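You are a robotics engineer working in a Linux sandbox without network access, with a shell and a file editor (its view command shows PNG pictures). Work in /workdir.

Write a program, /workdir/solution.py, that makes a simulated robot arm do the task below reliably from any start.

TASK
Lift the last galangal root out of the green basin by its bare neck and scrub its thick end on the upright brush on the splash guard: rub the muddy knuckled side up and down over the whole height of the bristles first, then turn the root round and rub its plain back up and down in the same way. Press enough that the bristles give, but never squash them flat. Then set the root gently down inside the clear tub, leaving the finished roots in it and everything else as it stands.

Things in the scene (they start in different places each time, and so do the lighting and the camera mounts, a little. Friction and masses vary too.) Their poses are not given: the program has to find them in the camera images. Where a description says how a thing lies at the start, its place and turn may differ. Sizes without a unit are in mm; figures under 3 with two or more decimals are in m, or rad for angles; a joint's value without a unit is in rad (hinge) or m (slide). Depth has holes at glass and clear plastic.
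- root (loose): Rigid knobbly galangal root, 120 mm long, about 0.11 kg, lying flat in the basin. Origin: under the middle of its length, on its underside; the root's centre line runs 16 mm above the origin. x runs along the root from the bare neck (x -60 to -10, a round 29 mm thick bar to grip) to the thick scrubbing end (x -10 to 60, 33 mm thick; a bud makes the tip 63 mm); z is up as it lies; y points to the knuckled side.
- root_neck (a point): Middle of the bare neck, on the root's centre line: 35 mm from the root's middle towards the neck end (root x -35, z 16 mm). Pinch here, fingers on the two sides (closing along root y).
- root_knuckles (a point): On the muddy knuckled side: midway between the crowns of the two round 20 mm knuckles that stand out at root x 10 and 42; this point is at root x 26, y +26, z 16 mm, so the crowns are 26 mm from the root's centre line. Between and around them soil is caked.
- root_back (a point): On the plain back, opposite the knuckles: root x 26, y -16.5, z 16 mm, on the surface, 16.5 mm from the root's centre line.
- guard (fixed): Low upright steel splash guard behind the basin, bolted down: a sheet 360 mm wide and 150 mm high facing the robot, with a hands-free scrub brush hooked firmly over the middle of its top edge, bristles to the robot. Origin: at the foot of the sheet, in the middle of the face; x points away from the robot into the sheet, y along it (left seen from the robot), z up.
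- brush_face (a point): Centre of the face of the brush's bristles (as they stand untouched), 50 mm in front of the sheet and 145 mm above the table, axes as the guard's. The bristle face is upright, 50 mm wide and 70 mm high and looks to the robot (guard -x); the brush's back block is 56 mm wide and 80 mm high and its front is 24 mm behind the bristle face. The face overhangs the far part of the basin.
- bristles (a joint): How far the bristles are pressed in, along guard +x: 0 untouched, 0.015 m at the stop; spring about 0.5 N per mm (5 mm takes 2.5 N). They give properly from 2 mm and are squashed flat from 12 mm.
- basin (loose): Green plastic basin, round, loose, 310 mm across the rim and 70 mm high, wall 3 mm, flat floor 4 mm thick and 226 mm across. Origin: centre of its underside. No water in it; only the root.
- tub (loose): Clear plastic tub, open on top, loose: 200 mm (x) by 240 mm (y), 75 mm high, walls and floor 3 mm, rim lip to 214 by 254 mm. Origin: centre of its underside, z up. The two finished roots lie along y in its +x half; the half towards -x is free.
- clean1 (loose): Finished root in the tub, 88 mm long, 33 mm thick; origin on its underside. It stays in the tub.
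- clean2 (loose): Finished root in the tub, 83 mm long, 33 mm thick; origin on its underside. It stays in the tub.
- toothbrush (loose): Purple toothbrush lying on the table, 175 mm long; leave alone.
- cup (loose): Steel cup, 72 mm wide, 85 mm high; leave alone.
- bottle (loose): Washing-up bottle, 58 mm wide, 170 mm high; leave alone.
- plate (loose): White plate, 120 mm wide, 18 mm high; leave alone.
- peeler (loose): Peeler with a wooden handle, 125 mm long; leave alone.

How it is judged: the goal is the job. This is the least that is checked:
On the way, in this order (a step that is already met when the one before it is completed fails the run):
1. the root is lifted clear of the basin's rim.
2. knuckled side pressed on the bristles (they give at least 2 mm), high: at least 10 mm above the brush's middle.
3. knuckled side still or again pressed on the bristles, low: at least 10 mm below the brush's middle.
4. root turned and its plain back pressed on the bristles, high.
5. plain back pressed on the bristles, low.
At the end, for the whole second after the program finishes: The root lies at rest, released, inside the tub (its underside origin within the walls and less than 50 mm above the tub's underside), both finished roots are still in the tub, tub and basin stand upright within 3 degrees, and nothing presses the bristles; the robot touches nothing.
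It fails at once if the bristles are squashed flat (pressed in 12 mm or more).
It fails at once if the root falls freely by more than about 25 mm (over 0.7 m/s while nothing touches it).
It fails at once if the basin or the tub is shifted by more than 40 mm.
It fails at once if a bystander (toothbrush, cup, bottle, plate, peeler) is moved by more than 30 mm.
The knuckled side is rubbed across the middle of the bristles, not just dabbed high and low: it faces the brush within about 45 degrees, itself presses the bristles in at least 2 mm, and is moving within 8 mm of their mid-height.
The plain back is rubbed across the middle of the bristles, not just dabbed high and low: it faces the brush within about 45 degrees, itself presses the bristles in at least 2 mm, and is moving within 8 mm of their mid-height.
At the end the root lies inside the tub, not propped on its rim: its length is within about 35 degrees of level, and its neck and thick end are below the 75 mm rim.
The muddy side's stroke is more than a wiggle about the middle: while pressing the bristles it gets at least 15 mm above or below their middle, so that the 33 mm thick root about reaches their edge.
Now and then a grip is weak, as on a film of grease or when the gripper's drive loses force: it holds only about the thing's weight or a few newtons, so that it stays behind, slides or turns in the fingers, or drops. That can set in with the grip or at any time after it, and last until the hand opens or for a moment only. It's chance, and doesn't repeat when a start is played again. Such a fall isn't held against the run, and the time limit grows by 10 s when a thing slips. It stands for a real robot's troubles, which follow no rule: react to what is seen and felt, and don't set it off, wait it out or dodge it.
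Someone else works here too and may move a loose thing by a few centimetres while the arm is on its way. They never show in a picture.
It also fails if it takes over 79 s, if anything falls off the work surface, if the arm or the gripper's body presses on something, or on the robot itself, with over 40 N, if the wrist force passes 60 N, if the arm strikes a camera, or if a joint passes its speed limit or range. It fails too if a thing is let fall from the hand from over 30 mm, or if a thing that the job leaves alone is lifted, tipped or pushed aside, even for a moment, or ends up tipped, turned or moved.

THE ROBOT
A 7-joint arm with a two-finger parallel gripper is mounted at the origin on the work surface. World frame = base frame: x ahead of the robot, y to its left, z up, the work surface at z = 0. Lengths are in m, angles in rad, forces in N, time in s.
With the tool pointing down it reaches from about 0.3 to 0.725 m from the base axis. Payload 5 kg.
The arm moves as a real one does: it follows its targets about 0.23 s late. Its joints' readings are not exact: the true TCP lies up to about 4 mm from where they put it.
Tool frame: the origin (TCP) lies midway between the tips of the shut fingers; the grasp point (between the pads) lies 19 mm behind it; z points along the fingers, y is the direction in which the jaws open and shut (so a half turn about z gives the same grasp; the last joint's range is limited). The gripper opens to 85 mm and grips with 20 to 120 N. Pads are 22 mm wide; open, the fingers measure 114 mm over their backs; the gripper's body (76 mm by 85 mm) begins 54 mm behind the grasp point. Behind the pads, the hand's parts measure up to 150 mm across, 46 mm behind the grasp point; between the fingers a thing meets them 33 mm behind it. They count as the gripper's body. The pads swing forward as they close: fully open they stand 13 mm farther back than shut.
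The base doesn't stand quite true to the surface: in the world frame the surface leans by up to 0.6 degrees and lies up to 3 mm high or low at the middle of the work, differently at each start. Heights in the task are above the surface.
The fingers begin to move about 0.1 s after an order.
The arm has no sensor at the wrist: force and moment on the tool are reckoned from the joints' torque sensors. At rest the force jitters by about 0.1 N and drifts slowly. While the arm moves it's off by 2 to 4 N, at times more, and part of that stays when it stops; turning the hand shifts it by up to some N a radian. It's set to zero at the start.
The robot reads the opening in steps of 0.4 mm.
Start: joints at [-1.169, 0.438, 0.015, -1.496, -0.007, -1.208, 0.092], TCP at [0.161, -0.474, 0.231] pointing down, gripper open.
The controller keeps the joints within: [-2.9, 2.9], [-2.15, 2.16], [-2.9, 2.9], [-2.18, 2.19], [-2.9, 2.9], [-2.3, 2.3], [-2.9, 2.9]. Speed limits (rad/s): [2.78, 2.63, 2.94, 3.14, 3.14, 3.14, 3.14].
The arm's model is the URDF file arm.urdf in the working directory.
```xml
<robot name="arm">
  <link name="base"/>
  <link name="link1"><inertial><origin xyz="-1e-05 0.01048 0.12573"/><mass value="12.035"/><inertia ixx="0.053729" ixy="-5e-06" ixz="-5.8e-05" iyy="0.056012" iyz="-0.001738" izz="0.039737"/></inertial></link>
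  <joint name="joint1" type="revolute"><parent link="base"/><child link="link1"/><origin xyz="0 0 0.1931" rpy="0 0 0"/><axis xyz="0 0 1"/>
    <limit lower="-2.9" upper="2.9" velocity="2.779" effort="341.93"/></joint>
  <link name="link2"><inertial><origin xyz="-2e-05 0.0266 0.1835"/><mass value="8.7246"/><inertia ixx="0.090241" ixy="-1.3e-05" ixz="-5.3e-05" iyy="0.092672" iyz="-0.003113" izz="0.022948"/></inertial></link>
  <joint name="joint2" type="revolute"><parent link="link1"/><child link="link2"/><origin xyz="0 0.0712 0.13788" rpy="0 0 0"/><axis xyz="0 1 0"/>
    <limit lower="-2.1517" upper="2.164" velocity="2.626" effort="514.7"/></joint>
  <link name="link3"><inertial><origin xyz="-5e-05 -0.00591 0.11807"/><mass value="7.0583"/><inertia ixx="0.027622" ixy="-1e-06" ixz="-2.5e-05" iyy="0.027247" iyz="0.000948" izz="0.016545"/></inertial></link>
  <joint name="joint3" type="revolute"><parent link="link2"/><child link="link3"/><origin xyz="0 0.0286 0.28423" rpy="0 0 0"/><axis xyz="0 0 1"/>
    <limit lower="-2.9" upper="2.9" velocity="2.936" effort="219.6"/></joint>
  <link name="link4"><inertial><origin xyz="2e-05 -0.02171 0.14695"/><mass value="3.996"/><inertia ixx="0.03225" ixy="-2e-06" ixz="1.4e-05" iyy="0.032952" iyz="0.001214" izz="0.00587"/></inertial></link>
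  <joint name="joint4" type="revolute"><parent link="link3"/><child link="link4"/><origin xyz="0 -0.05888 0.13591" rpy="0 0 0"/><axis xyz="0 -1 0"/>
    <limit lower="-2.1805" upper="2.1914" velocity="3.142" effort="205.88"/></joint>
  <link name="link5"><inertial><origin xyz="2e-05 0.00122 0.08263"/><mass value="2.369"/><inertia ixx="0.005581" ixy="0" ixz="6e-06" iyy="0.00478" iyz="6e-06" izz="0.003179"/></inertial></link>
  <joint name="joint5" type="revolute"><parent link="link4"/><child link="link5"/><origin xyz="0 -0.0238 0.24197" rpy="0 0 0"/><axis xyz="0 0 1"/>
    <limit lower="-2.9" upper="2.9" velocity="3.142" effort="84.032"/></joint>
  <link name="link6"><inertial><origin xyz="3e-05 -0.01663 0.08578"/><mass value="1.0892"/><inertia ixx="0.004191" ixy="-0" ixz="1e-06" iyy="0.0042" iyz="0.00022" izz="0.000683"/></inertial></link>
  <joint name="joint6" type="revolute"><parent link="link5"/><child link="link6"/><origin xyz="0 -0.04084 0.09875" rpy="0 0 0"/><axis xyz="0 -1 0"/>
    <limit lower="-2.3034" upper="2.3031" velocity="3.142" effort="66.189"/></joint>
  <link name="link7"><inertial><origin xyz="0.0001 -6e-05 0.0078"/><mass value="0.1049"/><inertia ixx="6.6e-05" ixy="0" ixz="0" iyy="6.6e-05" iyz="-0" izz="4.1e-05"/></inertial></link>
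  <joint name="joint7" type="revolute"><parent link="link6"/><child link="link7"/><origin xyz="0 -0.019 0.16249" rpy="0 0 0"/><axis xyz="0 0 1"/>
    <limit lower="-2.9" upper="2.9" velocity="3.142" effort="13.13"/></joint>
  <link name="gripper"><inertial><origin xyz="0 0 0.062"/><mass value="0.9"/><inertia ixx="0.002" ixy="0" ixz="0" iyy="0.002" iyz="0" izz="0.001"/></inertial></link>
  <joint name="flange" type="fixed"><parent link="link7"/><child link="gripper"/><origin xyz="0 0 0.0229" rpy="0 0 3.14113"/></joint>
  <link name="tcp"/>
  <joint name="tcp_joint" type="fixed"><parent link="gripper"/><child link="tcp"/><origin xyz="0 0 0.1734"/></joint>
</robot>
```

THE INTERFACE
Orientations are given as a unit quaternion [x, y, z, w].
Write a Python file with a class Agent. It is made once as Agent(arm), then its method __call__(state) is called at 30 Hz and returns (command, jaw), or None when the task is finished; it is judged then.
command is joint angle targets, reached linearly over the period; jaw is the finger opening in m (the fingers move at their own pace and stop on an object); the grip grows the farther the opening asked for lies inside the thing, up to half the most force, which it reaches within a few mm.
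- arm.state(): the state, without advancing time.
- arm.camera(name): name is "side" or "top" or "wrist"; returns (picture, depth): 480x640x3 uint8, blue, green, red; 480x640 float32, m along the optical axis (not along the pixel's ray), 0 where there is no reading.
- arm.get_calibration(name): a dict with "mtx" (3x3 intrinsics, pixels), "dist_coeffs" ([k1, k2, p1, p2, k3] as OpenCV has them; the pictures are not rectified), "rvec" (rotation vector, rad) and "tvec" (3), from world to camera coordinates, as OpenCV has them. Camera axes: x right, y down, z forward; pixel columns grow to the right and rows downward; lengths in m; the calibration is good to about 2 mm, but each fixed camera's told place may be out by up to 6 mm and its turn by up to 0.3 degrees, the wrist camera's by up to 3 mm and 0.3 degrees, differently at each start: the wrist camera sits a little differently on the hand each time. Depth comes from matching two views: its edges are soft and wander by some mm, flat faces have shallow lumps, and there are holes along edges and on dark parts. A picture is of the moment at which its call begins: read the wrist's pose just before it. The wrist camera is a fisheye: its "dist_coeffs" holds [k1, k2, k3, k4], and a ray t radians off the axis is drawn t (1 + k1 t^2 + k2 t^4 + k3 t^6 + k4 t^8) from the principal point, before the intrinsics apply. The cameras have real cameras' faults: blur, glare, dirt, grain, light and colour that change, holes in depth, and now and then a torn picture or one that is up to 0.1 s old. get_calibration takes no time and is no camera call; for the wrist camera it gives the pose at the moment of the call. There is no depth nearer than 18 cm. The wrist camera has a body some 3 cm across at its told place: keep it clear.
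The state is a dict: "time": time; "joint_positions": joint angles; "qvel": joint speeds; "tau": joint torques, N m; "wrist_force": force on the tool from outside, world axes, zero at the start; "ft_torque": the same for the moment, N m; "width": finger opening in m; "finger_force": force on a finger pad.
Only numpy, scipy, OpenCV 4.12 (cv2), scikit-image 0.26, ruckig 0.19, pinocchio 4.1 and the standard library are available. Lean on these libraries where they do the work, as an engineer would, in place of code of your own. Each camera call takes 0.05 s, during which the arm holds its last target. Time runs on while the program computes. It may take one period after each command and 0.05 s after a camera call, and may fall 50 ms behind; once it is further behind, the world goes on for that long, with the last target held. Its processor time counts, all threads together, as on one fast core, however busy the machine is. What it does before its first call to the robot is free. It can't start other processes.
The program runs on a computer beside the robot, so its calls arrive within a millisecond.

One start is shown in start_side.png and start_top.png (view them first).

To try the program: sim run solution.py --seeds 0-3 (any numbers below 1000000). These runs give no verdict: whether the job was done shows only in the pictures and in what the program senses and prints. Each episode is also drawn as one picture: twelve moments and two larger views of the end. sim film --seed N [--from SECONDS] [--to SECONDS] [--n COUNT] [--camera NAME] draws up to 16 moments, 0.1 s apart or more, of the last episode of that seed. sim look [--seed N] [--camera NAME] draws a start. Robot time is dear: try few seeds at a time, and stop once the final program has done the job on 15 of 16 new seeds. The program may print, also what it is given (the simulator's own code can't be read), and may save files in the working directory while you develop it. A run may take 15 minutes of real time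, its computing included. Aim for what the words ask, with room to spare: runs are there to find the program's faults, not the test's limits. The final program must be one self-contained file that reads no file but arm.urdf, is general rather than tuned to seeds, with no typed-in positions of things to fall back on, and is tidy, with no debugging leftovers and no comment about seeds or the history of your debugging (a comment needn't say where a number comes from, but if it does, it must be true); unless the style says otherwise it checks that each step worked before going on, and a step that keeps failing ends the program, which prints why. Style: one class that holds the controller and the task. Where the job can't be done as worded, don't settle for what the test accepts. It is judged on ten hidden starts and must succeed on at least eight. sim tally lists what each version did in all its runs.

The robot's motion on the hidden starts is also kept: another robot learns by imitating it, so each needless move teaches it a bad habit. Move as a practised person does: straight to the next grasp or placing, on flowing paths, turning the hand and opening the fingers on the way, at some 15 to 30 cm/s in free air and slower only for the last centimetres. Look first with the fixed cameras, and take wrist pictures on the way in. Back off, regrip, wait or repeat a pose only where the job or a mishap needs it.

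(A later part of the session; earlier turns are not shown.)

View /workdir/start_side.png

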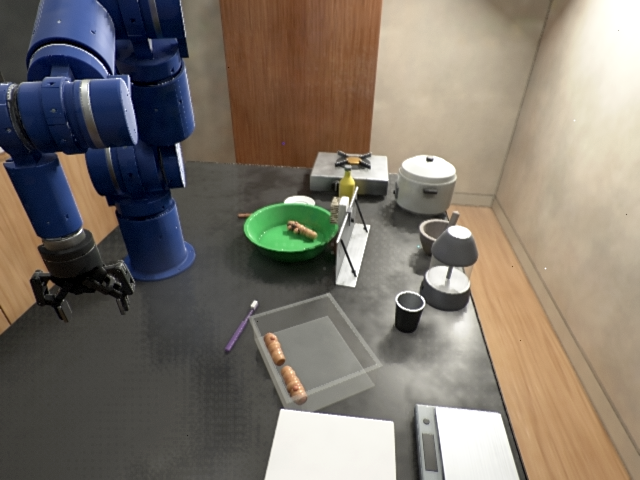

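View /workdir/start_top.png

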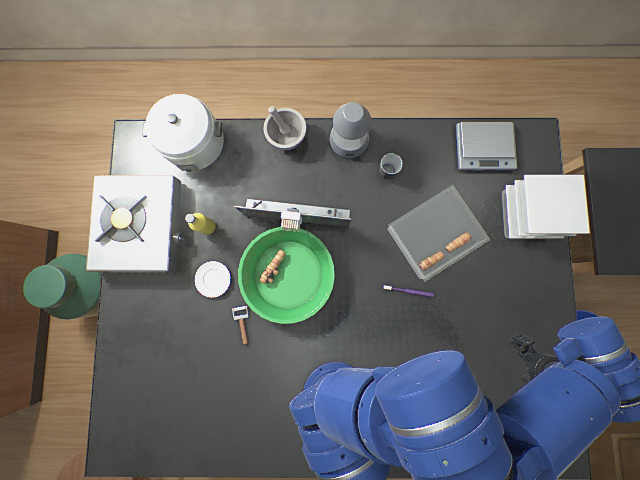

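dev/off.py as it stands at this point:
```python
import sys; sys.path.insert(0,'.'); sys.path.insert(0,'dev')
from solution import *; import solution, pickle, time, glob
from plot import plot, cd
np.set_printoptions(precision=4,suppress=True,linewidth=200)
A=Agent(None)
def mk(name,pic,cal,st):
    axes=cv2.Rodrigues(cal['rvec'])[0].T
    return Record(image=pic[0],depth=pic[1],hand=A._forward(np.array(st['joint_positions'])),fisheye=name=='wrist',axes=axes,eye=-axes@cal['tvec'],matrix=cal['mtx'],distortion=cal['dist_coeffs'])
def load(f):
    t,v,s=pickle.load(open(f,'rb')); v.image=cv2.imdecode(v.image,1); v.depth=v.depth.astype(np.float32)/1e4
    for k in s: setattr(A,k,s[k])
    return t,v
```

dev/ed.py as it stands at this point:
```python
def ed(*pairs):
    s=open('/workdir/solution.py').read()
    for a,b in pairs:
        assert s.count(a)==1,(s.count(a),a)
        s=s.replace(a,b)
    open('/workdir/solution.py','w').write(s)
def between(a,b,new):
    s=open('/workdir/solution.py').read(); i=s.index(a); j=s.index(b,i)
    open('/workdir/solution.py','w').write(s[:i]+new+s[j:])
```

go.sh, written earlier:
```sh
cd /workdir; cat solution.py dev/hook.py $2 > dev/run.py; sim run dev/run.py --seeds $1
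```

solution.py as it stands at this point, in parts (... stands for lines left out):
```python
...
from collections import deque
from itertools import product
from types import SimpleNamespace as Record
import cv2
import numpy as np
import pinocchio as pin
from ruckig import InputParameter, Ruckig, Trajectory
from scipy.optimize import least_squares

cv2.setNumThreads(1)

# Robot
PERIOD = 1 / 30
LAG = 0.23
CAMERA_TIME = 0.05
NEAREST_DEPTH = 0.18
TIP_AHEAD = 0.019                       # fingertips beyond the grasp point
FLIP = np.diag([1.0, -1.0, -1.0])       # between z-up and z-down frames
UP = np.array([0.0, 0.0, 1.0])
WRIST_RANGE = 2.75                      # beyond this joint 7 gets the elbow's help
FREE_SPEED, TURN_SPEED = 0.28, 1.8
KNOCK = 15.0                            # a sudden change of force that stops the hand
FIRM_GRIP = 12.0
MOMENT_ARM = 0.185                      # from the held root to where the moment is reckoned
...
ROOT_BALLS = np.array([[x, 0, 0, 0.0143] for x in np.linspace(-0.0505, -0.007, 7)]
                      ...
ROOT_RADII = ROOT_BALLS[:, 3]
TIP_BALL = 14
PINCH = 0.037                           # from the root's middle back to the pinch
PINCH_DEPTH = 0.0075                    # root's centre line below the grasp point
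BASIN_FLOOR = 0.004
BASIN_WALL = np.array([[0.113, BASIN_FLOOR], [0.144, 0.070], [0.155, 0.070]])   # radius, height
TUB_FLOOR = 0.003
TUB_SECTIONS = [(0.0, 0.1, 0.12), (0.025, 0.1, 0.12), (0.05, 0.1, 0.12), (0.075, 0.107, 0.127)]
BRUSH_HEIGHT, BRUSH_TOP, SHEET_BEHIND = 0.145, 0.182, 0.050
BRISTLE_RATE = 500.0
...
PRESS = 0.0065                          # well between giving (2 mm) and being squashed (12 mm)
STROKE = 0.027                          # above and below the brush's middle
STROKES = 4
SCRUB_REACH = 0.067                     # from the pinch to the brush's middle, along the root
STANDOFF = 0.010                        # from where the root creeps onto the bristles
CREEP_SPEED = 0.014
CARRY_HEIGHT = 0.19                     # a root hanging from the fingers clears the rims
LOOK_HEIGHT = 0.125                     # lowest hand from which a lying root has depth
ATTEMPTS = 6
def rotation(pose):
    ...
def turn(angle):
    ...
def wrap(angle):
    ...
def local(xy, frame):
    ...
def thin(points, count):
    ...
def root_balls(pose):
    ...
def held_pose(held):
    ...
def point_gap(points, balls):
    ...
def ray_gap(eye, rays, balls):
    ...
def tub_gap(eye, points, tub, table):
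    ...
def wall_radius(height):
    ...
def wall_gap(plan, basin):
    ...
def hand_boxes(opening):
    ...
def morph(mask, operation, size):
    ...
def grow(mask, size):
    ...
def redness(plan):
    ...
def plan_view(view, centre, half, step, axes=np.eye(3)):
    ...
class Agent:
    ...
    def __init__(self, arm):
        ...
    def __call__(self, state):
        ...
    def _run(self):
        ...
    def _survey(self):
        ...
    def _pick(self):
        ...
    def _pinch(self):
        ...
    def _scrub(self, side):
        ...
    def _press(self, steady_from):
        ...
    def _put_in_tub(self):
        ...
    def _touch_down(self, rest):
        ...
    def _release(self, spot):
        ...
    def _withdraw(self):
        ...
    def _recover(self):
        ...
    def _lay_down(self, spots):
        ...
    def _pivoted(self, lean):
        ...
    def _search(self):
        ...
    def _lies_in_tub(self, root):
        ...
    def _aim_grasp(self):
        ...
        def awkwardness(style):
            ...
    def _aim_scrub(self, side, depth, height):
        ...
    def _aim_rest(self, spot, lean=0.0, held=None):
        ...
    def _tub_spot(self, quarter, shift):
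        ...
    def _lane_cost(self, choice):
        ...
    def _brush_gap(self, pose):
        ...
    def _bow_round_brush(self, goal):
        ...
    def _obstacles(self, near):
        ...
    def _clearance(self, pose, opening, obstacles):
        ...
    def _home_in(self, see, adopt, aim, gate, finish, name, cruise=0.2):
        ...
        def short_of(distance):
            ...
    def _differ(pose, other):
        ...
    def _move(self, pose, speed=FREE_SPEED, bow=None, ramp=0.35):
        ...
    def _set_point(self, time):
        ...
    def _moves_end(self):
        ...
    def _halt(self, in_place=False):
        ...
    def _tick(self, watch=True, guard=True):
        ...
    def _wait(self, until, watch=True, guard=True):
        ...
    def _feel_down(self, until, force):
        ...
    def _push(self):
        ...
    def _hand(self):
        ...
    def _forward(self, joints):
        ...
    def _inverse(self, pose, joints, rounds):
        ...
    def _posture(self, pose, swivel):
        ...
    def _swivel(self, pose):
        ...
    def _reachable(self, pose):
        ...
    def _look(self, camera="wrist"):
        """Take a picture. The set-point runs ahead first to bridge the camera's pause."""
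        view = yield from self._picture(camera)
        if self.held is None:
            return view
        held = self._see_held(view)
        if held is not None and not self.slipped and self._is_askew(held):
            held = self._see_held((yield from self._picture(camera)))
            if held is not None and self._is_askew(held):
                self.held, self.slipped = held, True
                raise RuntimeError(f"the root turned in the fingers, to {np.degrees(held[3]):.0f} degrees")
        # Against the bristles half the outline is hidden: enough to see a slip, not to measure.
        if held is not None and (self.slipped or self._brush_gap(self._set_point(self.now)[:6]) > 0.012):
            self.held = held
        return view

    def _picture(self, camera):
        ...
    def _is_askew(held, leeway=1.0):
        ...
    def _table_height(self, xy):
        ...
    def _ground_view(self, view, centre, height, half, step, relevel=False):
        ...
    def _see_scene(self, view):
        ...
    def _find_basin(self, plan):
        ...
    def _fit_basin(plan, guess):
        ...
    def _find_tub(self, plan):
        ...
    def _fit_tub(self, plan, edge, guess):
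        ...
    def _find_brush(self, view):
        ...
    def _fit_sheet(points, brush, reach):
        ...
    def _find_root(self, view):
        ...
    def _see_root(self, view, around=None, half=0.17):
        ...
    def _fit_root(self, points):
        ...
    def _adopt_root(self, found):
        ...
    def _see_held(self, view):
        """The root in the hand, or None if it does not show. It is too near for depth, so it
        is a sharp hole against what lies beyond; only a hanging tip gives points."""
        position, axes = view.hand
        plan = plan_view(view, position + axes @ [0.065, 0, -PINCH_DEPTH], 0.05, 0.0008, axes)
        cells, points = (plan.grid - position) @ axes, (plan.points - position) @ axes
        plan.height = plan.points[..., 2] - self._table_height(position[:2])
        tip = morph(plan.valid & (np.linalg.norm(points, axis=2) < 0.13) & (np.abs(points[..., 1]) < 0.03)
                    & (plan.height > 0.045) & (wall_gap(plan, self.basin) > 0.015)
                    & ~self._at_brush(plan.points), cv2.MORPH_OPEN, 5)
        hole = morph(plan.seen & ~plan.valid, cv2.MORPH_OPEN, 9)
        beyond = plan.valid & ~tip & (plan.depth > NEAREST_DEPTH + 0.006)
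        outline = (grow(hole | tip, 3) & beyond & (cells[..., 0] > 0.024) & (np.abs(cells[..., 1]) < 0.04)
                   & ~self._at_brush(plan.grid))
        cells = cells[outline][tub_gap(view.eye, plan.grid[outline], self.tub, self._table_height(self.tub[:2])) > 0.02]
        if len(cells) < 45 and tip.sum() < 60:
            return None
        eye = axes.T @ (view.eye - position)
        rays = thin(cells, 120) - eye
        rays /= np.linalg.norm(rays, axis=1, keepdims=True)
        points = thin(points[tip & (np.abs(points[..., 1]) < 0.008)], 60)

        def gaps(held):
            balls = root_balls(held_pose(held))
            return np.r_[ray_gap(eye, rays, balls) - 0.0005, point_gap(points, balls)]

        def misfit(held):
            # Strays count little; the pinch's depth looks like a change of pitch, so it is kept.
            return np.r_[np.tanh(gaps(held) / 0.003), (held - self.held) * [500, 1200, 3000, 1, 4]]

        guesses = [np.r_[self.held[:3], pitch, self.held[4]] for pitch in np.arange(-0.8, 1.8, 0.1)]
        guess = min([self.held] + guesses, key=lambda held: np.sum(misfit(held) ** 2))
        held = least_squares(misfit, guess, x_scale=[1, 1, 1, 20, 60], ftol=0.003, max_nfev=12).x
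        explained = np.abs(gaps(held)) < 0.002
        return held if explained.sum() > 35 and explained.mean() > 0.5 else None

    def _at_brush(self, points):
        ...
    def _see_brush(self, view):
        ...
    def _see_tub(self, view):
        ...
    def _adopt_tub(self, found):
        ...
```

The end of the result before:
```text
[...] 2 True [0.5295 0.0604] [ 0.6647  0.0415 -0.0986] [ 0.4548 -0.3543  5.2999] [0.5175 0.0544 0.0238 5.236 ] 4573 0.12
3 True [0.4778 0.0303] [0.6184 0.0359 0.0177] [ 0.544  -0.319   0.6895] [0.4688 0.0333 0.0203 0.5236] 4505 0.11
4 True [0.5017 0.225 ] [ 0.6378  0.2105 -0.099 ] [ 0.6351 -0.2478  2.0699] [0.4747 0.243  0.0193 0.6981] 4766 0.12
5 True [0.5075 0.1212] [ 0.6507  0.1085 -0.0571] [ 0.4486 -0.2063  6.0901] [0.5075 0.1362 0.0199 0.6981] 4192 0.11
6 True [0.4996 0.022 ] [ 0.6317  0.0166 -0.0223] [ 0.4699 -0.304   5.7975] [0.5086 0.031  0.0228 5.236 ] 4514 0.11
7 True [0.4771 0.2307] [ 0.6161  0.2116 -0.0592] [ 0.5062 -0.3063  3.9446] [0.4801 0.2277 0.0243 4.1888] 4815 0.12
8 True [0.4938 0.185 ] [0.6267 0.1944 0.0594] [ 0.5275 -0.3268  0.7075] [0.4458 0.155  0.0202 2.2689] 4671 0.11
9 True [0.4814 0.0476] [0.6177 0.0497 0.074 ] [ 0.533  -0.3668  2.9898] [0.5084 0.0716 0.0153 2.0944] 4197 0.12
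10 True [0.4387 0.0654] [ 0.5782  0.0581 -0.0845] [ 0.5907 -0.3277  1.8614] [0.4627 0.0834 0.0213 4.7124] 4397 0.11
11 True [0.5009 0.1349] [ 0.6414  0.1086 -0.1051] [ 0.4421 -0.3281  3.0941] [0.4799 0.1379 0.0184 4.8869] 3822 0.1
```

```bash
cd /workdir; cat > dev/t10.py <<'E'
from off import *
rg=solution.ray_gap; cap={}
def spy(eye,rays,balls): cap['e'],cap['r']=eye,rays; return rg(eye,rays,balls)
solution.ray_gap=spy
im=np.full((900,1500,3),255,np.uint8); pts=[]
for k,d in enumerate(('515_230','496_128','530_061','478_029')):
  ref=None; y=None
  for f in sorted(glob.glob(f'data/r{d}/v*'))[1:]:
    t,v=load(f)
    if A.held is None or A.slipped: continue
    if ref is None: ref=A.held.copy()
    A.held=ref.copy(); cap.clear(); r=A._see_held(v)
    if r is None: continue
    if y is None: y=r[1]; ref[:2]=r[:2]
    g=rg(cap['e'],cap['r'],root_balls(held_pose(ref)))
    P=cap['e']+cap['r']*((ref[2]-cap['e'][2])/cap['r'][:,2:]); P=P[:,:2]-ref[:2]; pts.append(np.c_[P,g])
    if np.mean(abs(g-.0005)<.0015)<.85 or abs(r[3])>.07: print(d,t,len(g),'share %.2f'%np.mean(abs(g-.0005)<.0015),r-ref)
    for p in P: cv2.circle(im,(int(400+p[0]*12000),int(400+p[1]*12000)),1,[(0,0,220),(0,150,0),(220,0,0),(0,140,200)][k])
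for b in ROOT_BALLS: cv2.circle(im,(int(400+b[0]*12000),int(400+b[1]*12000)),int(b[3]*12000),(150,150,150))
cv2.imwrite('pics/a.png',im)
E
python dev/t10.py
```

View /workdir/pics/a.png

```text
515_230 7.0917 91 share 0.81 [ 0.0001 -0.0002  0.     -0.0369 -0.0509]
515_230 7.5083 90 share 0.79 [-0.0001 -0.0001  0.     -0.0355 -0.066 ]
515_230 9.0917 113 share 0.78 [-0.     -0.0003 -0.     -0.0371  0.0017]
515_230 9.5083 64 share 0.73 [-0.0006 -0.0001 -0.     -0.073   0.0003]
515_230 9.925 104 share 0.81 [-0.0005 -0.0001 -0.     -0.0581  0.0021]
515_230 10.3417 116 share 0.81 [-0.0005 -0.0002 -0.     -0.0504  0.0015]
515_230 11.175 118 share 0.81 [ 0.0001 -0.0003 -0.     -0.031   0.0023]
515_230 11.5917 102 share 0.84 [ 0.0001 -0.0001 -0.     -0.0457  0.    ]
515_230 11.975 62 share 0.84 [ 0.0001 -0.0004 -0.     -0.0211  0.0003]
515_230 12.5583 93 share 0.81 [ 0.0004 -0.0002  0.     -0.0287 -0.0043]
515_230 12.975 92 share 0.82 [ 0.     -0.0001  0.     -0.0292 -0.0356]
515_230 15.2417 96 share 0.78 [-0.      0.      0.     -0.0258 -0.0412]
515_230 20.7083 97 share 0.82 [ 0.     -0.      0.     -0.0276 -0.0458]
496_128 6.05 85 share 0.84 [-0.0003  0.0003  0.     -0.0479 -0.0409]
496_128 7.3 89 share 0.75 [-0.0001  0.0002  0.     -0.0468 -0.0439]
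496_128 7.7167 85 share 0.82 [-0.      0.0001  0.     -0.0515 -0.0469]
496_128 7.9333 90 share 0.77 [ 0.      0.0002  0.     -0.0328 -0.0149]
496_128 8.35 96 share 0.77 [ 0.0003  0.0001  0.     -0.0468 -0.0208]
496_128 10.0333 113 share 0.84 [ 0.0001 -0.0001 -0.     -0.0193  0.0057]
496_128 10.45 62 share 0.81 [-0.0001 -0.0001 -0.     -0.0493  0.003 ]
496_128 10.8667 107 share 0.81 [ 0.0002  0.0001 -0.     -0.0527  0.004 ]
496_128 11.2833 119 share 0.84 [ 0.0002 -0.0002 -0.     -0.0219  0.0037]
496_128 11.7 111 share 0.80 [ 0.0006 -0.0003 -0.     -0.0141  0.0028]
496_128 12.1167 109 share 0.81 [ 0.0008  0.     -0.     -0.0409  0.0048]
496_128 12.5333 102 share 0.82 [ 0.0002  0.0002 -0.     -0.0568  0.0031]
496_128 12.9167 119 share 0.84 [ 0.0005 -0.0003 -0.     -0.0047  0.0057]
496_128 13.5 84 share 0.85 [ 0.0001  0.0001  0.     -0.0365 -0.0092]
496_128 13.9167 94 share 0.77 [ 0.0001  0.0001  0.     -0.0463 -0.0151]
496_128 14.3333 91 share 0.75 [-0.0001  0.0002  0.     -0.0531 -0.0364]
496_128 15.1667 85 share 0.82 [-0.0004  0.0003  0.     -0.0429 -0.0425]
496_128 15.5833 84 share 0.76 [ 0.0001  0.0003  0.     -0.0418 -0.0218]
496_128 15.7667 97 share 0.81 [-0.0002  0.0003  0.     -0.0445 -0.0701]
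496_128 16.1833 89 share 0.84 [ 0.0001  0.0002  0.     -0.0447  0.0325]
496_128 17.7333 73 share 0.84 [-0.0001  0.0005  0.     -0.0394  0.0128]
496_128 18.15 75 share 0.81 [-0.0001  0.0004  0.     -0.0408 -0.0502]
496_128 18.5667 69 share 0.80 [-0.0001  0.0004  0.     -0.0401 -0.058 ]
496_128 18.9833 76 share 0.83 [-0.0002  0.0004  0.     -0.0405 -0.0564]
496_128 19.4 71 share 0.80 [-0.      0.0005  0.     -0.0386  0.031 ]
496_128 19.8167 74 share 0.84 [-0.0004  0.0006  0.     -0.0433 -0.0783]
496_128 20.2333 74 share 0.82 [-0.0001  0.0005  0.     -0.0283 -0.0137]
496_128 20.6167 75 share 0.81 [-0.      0.0005  0.     -0.0335 -0.009 ]
496_128 21.2 90 share 0.82 [ 0.      0.0002  0.     -0.0434 -0.0411]
496_128 21.6167 95 share 0.78 [-0.0001  0.0003  0.     -0.0384 -0.0117]
496_128 22.0333 83 share 0.84 [-0.0001  0.0001  0.     -0.0398 -0.012 ]
496_128 22.4167 112 share 0.82 [-0.0001 -0.0002 -0.     -0.0465 -0.1288]
530_061 6.3667 90 share 0.84 [-0.0001  0.0001  0.     -0.0565 -0.0333]
530_061 6.7833 92 share 0.78 [-0.0002  0.0002 -0.     -0.0685 -0.0808]
530_061 8.85 118 share 0.84 [-0.0003  0.      0.     -0.0672 -0.001 ]
530_061 9.2667 119 share 0.84 [-0.0001 -0.0002  0.     -0.0449  0.0005]
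530_061 11.9 83 share 0.82 [-0.0004  0.0002 -0.     -0.0572 -0.0372]
530_061 12.3167 93 share 0.84 [-0.0002  0.0001  0.     -0.0609 -0.0673]
530_061 12.7333 93 share 0.77 [-0.0004  0.0001 -0.     -0.0595 -0.0308]
530_061 13.15 88 share 0.81 [-0.0005  0.0002  0.     -0.073  -0.0785]
530_061 13.5667 93 share 0.80 [-0.0001  0.0003 -0.     -0.0552 -0.0341]
530_061 13.9833 83 share 0.84 [-0.      0.0003  0.     -0.0534 -0.0371]
530_061 14.5833 98 share 0.74 [-0.      0.0002  0.     -0.0605  0.0184]
530_061 16.1667 73 share 0.84 [-0.0002  0.0003  0.     -0.0538 -0.0088]
530_061 17.0 74 share 0.89 [-0.0002  0.0001  0.     -0.0726 -0.0544]
530_061 17.4167 82 share 0.79 [-0.0003  0.0002  0.     -0.0666 -0.0275]
530_061 17.8333 69 share 0.84 [-0.0002  0.0001  0.     -0.0663 -0.0475]
530_061 18.25 73 share 0.84 [-0.0003  0.      0.     -0.0829 -0.0745]
530_061 19.0833 79 share 0.80 [-0.0003  0.0003  0.     -0.0724 -0.0542]
530_061 19.6667 90 share 0.76 [-0.      0.0002  0.     -0.0608 -0.0401]
530_061 20.0833 91 share 0.76 [-0.0003  0.0002  0.     -0.0589 -0.0177]
530_061 20.9167 104 share 0.85 [-0.0001  0.0002  0.     -0.0658 -0.041 ]
530_061 21.2 56 share 0.75 [-0.0011  0.0005 -0.     -0.1229  0.    ]
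478_029 6.1917 95 share 0.84 [ 0.0001 -0.0001  0.     -0.038  -0.0297]
478_029 6.6083 97 share 0.78 [ 0.0003 -0.      0.     -0.0304 -0.0539]
478_029 6.725 95 share 0.77 [ 0.0003 -0.      0.     -0.0424 -0.0183]
478_029 7.1083 91 share 0.81 [ 0.0002 -0.0001  0.     -0.0359 -0.0654]
478_029 8.6917 66 share 0.79 [-0.0004 -0.0001 -0.     -0.078   0.0003]
478_029 9.1083 68 share 0.75 [ 0.     -0.0001 -0.     -0.0695  0.0013]
478_029 9.525 114 share 0.83 [ 0.0008 -0.0002 -0.     -0.0353  0.0027]
478_029 9.9417 64 share 0.77 [ 0.0001 -0.0001 -0.     -0.0577  0.0013]
478_029 10.3583 62 share 0.76 [-0.0003  0.     -0.     -0.0769  0.002 ]
478_029 10.775 112 share 0.83 [ 0.0005 -0.0001 -0.     -0.0465  0.0026]
478_029 11.1917 104 share 0.82 [ 0.0009 -0.     -0.     -0.0294  0.0031]
478_029 11.575 62 share 0.74 [ 0.     -0.0001 -0.     -0.0544  0.0009]
478_029 12.575 97 share 0.82 [ 0.0004 -0.0001  0.     -0.04   -0.0308]
478_029 13.825 98 share 0.82 [ 0.0002  0.0001  0.     -0.0569 -0.0791]
478_029 14.2417 89 share 0.83 [ 0.0002  0.0001  0.     -0.0457 -0.0897]
478_029 14.8417 93 share 0.85 [ 0.0003  0.0001  0.     -0.0373 -0.0423]
478_029 17.225 67 share 0.88 [ 0.0003  0.0002  0.     -0.0535 -0.0652]
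478_029 18.475 73 share 0.92 [ 0.0001  0.0001  0.     -0.0568 -0.0961]
478_029 19.8583 92 share 0.83 [ 0.0005  0.      0.     -0.0363 -0.0113]
478_029 20.275 98 share 0.84 [ 0.0001  0.0002  0.     -0.0424 -0.0967]
478_029 20.975 71 share 0.73 [-0.0004 -0.0001  0.     -0.0829 -0.0794]
```

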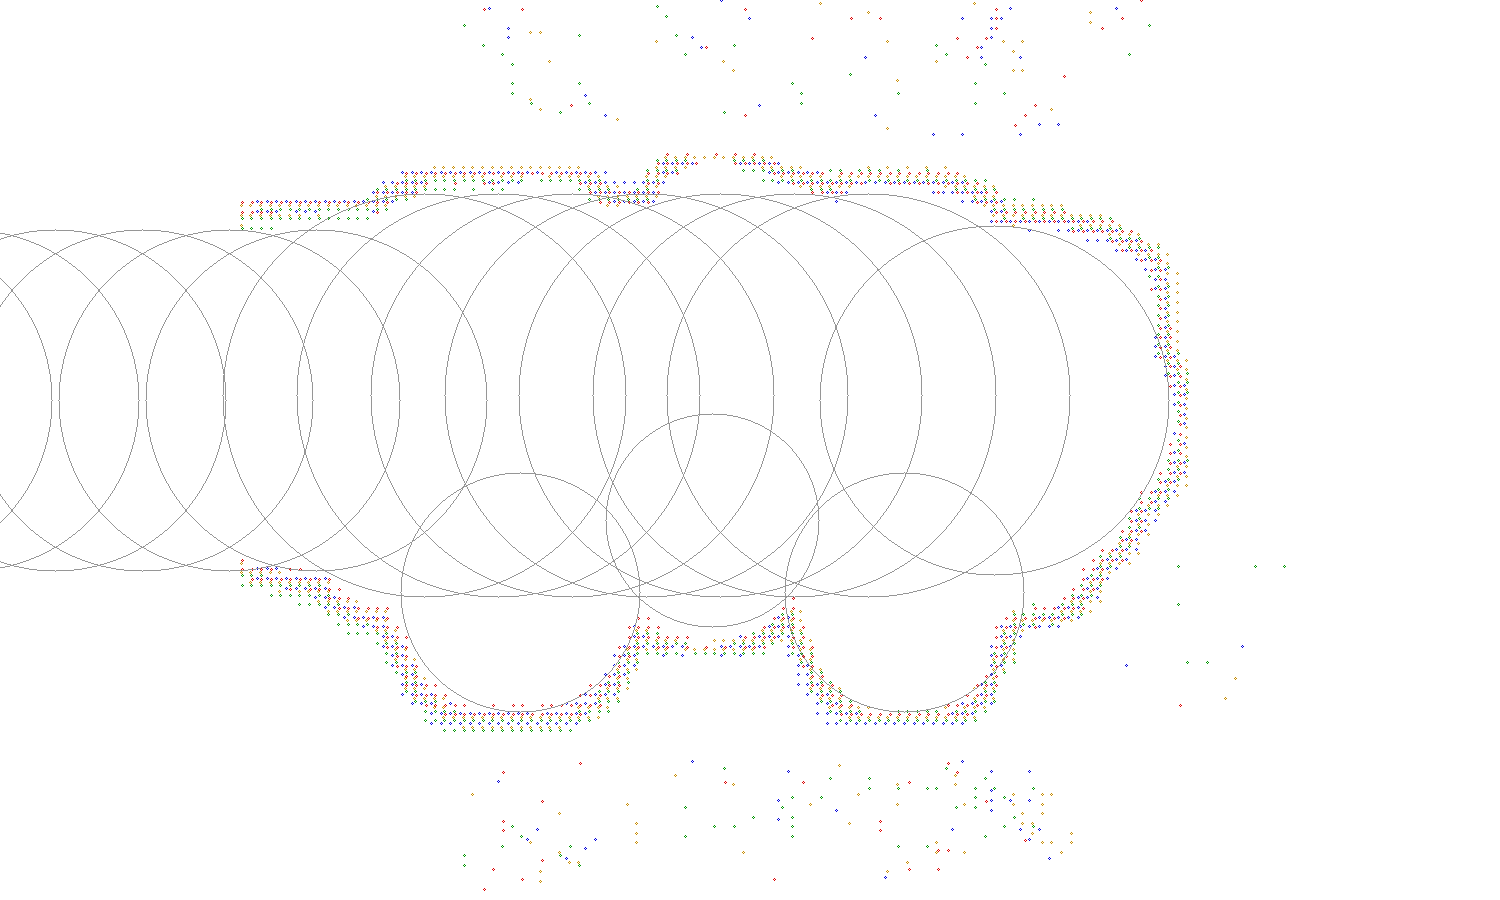

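```bash
cd /workdir; cat > dev/e4.py <<'E'
from ed import *
ed(("ray_gap(eye, rays, balls) - 0.0005","ray_gap(eye, rays, balls) - OUTLINE_MARGIN"),
("NEAREST_DEPTH = 0.18\n","NEAREST_DEPTH = 0.18\nOUTLINE_MARGIN = 0.001                  # by which a hole in the depth exceeds the held root\n"),
("""        return held if explained.sum() > 35 and explained.mean() > 0.5 else None
""","""        if explained.sum() < 35 or explained.mean() < 0.5:
            return None
        if len(cells) < 170 and not self.slipped and not self._is_askew(held):
            return None     # part of the outline is enough to see a slip, not to measure the hold
        return np.where(np.abs(held - self.held) > [0.0015, 0.0005, np.inf, 0.06, 0.3], held, self.held)
"""),
("""        # Against the bristles half the outline is hidden: enough to see a slip, not to measure.
        if held is not None and (self.slipped or self._brush_gap(self._set_point(self.now)[:6]) > 0.012):
""","        if held is not None:\n"),
("hole = morph(plan.seen & ~plan.valid, cv2.MORPH_OPEN, 9)","hole = morph(plan.seen & ~plan.valid, cv2.MORPH_OPEN, 7)"),
)
E
cd dev; python e4.py; cd ..; cat > dev/t11.py <<'E'
from off import *
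ls=solution.least_squares; cap=[]
def spy(*a,**k): r=ls(*a,**k); cap.append(r.x); return r
solution.least_squares=spy
for d in sys.argv[1:]:
  ref=None; cap.clear(); n=0
  for f in sorted(glob.glob(f'data/r{d}/v*'))[1:]:
    t,v=load(f)
    if A.held is None or A.slipped: continue
    if ref is None: ref=A.held.copy(); print(ref)
    A.held=ref.copy(); r=A._see_held(v)
    if r is not None: ref=r; n+=1
  c=np.array(cap); print(d,n,len(c),ref,'\n  ',c.min(0),np.median(c,0),c.max(0))
E
python dev/t11.py 515_230 496_128 530_061 478_029;  sh dev/go.sh 4-7
```

```text
[ 0.0374  0.     -0.0084 -0.0083 -0.0229]
515_230 19 34 [ 0.0374 -0.0005 -0.0084 -0.0083 -0.0229] 
   [ 0.0367 -0.0009 -0.0084 -0.0146 -0.1414] [ 0.037  -0.0007 -0.0084 -0.0008 -0.0718] [ 0.0376 -0.0005 -0.0084  0.01   -0.0201]
[ 0.0371  0.     -0.0082 -0.0126 -0.0118]
496_128 19 36 [ 0.0371  0.0006 -0.0082 -0.0126 -0.0118] 
   [ 0.0367  0.0004 -0.0082 -0.0282 -0.1454] [ 0.0371  0.0008 -0.0082 -0.0182 -0.0348] [ 0.038   0.0009 -0.0082  0.0058  0.0206]
[ 0.0366  0.     -0.0083 -0.0011 -0.0456]
530_061 16 33 [ 0.0366  0.0005 -0.0083 -0.0011 -0.0456] 
   [ 0.0353 -0.0002 -0.0083 -0.0495 -0.143 ] [ 0.0357  0.0004 -0.0083 -0.0163 -0.0567] [ 0.0371  0.0008 -0.0082  0.0509 -0.0087]
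[ 0.0366  0.     -0.0082 -0.0184 -0.0246]
478_029 19 34 [ 0.0366  0.     -0.0082 -0.0184 -0.0246] 
   [ 0.0366 -0.0002 -0.0082 -0.0703 -0.1394] [ 0.0373  0.     -0.0082 -0.0297 -0.0658] [ 0.0378  0.0002 -0.0082 -0.0144 -0.0207]
seed 4: ran (27.35 s, 0.3 s of it while the program computed)
  peaks (forces smoothed over 0.04 s; joint_speed as a share of its limit): {'wrist_N': 7.48, 'joint_speed': 0.68}
  printed:
    26.0 s: the root is scrubbed and lies in the tub
    log data/r502_225 maxcpu 0.029
     4.79 * feel 8.0 False z 0.0292
     5.62 * picked [ 0.0368  0.     -0.0083 -0.0016 -0.0595] (0, 0, 0, 0, 0.055) yaw 44
     7.61 * brush shift [-3.4  3.5] -0.7 deg
     9.31 * pressed: face felt 1.1 mm beyond seen
    12.97 * knuckles depth 4.3..7.9 mm, stroke 51 mm, let-off 3.1 N
    15.32 * brush shift [2.8 3.5] 0.1 deg
    17.11 * pressed: face felt 0.3 mm beyond seen
    20.77 * back depth 3.8..8.7 mm, stroke 51 mm, let-off 3.6 N
    24.71 * feel 4.0 False z 0.0275
    25.96 * found [ 0.6337 -0.2721  0.02    0.5342 -0.0034 -0.0138] in tub [-0.0181  0.0155] h 0.018
seed 5: ran (26.42 s, 0.29 s of it while the program computed)
  peaks (forces smoothed over 0.04 s; joint_speed as a share of its limit): {'wrist_N': 7.6, 'joint_speed': 0.67}
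  printed:
    25.0 s: the root is scrubbed and lies in the tub
    log data/r506_122 maxcpu 0.025
     4.49 * feel 8.0 False z 0.0291
     5.33 * picked [ 0.0369  0.     -0.0082 -0.0134  0.0252] (0, 0, 0, 0, 0.055) yaw 40
     7.24 * brush shift [-7.9 -1.5] -0.9 deg
     8.97 * pressed: face felt 3.1 mm beyond seen
    12.64 * knuckles depth 3.7..8.5 mm, stroke 51 mm, let-off 4.0 N
    14.99 * brush shift [5.3 6.5] 0.1 deg
    16.94 * pressed: face felt 0.5 mm beyond seen
    20.61 * back depth 3.7..8.6 mm, stroke 51 mm, let-off 6.3 N
    23.82 * feel 4.0 True z 0.0411
    25.04 * found [ 0.4386 -0.1997  0.0156  1.3952 -0.017  -0.0382] in tub [-0.0179  0.0068] h 0.018
seed 6: ran (25.2 s, 0.35 s of it while the program computed)
  peaks (forces smoothed over 0.04 s; joint_speed as a share of its limit): {'wrist_N': 9.19, 'joint_speed': 0.66}
  printed:
    23.8 s: the root is scrubbed and lies in the tub
    log data/r500_021 maxcpu 0.028
     4.34 * feel 8.0 False z 0.0293
     5.14 * picked [ 0.0366  0.     -0.0083  0.0014 -0.0485] (0, 0, 0, 0, 0.055) yaw -62
     6.12 * brush shift [-2.1 -1.5] -0.9 deg
     7.92 * pressed: face felt 1.8 mm beyond seen
    11.59 * knuckles depth 3.5..8.9 mm, stroke 51 mm, let-off 4.3 N
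    13.94 * brush shift [4.7 2. ] -0.0 deg
    15.79 * pressed: face felt 0.3 mm beyond seen
    19.46 * back depth 3.5..8.8 mm, stroke 51 mm, let-off 5.9 N
    22.56 * feel 4.0 True z 0.0338
    23.77 * found [ 0.4611 -0.291   0.0238  1.0745 -0.0048 -0.0559] in tub [-0.0169  0.009 ] h 0.019
seed 7: ran (27.01 s, 0.29 s of it while the program computed)
  peaks (forces smoothed over 0.04 s; joint_speed as a share of its limit): {'wrist_N': 7.69, 'joint_speed': 0.68}
  printed:
    25.6 s: the root is scrubbed and lies in the tub
    log data/r477_230 maxcpu 0.032
     4.99 * feel 8.0 False z 0.0291
     5.83 * picked [ 0.0371  0.     -0.0082 -0.004  -0.082 ] (0, 0, 0, 0, 0.055) yaw -116
     6.74 * brush shift [0.1 0.5] -0.5 deg
     8.53 * pressed: face felt 0.1 mm beyond seen
    12.19 * knuckles depth 4.2..8.1 mm, stroke 51 mm, let-off 4.1 N
    14.54 * brush shift [1.3 1.5] -0.0 deg
    16.19 * pressed: face felt -1.5 mm beyond seen
    19.86 * back depth 3.4..8.6 mm, stroke 52 mm, let-off 3.4 N
    24.38 * feel 4.0 False z 0.0278
    25.62 * found [ 0.5291 -0.2976  0.019  -0.7909  0.0024 -0.0274] in tub [-0.0172  0.0082] h 0.019
seed 4 drawn, picture: /workdir/pics/film_22_4.png
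seed 5 drawn, picture: /workdir/pics/film_22_5.png
seed 6 drawn, picture: /workdir/pics/film_22_6.png
seed 7 drawn, picture: /workdir/pics/film_22_7.png
4 run
```

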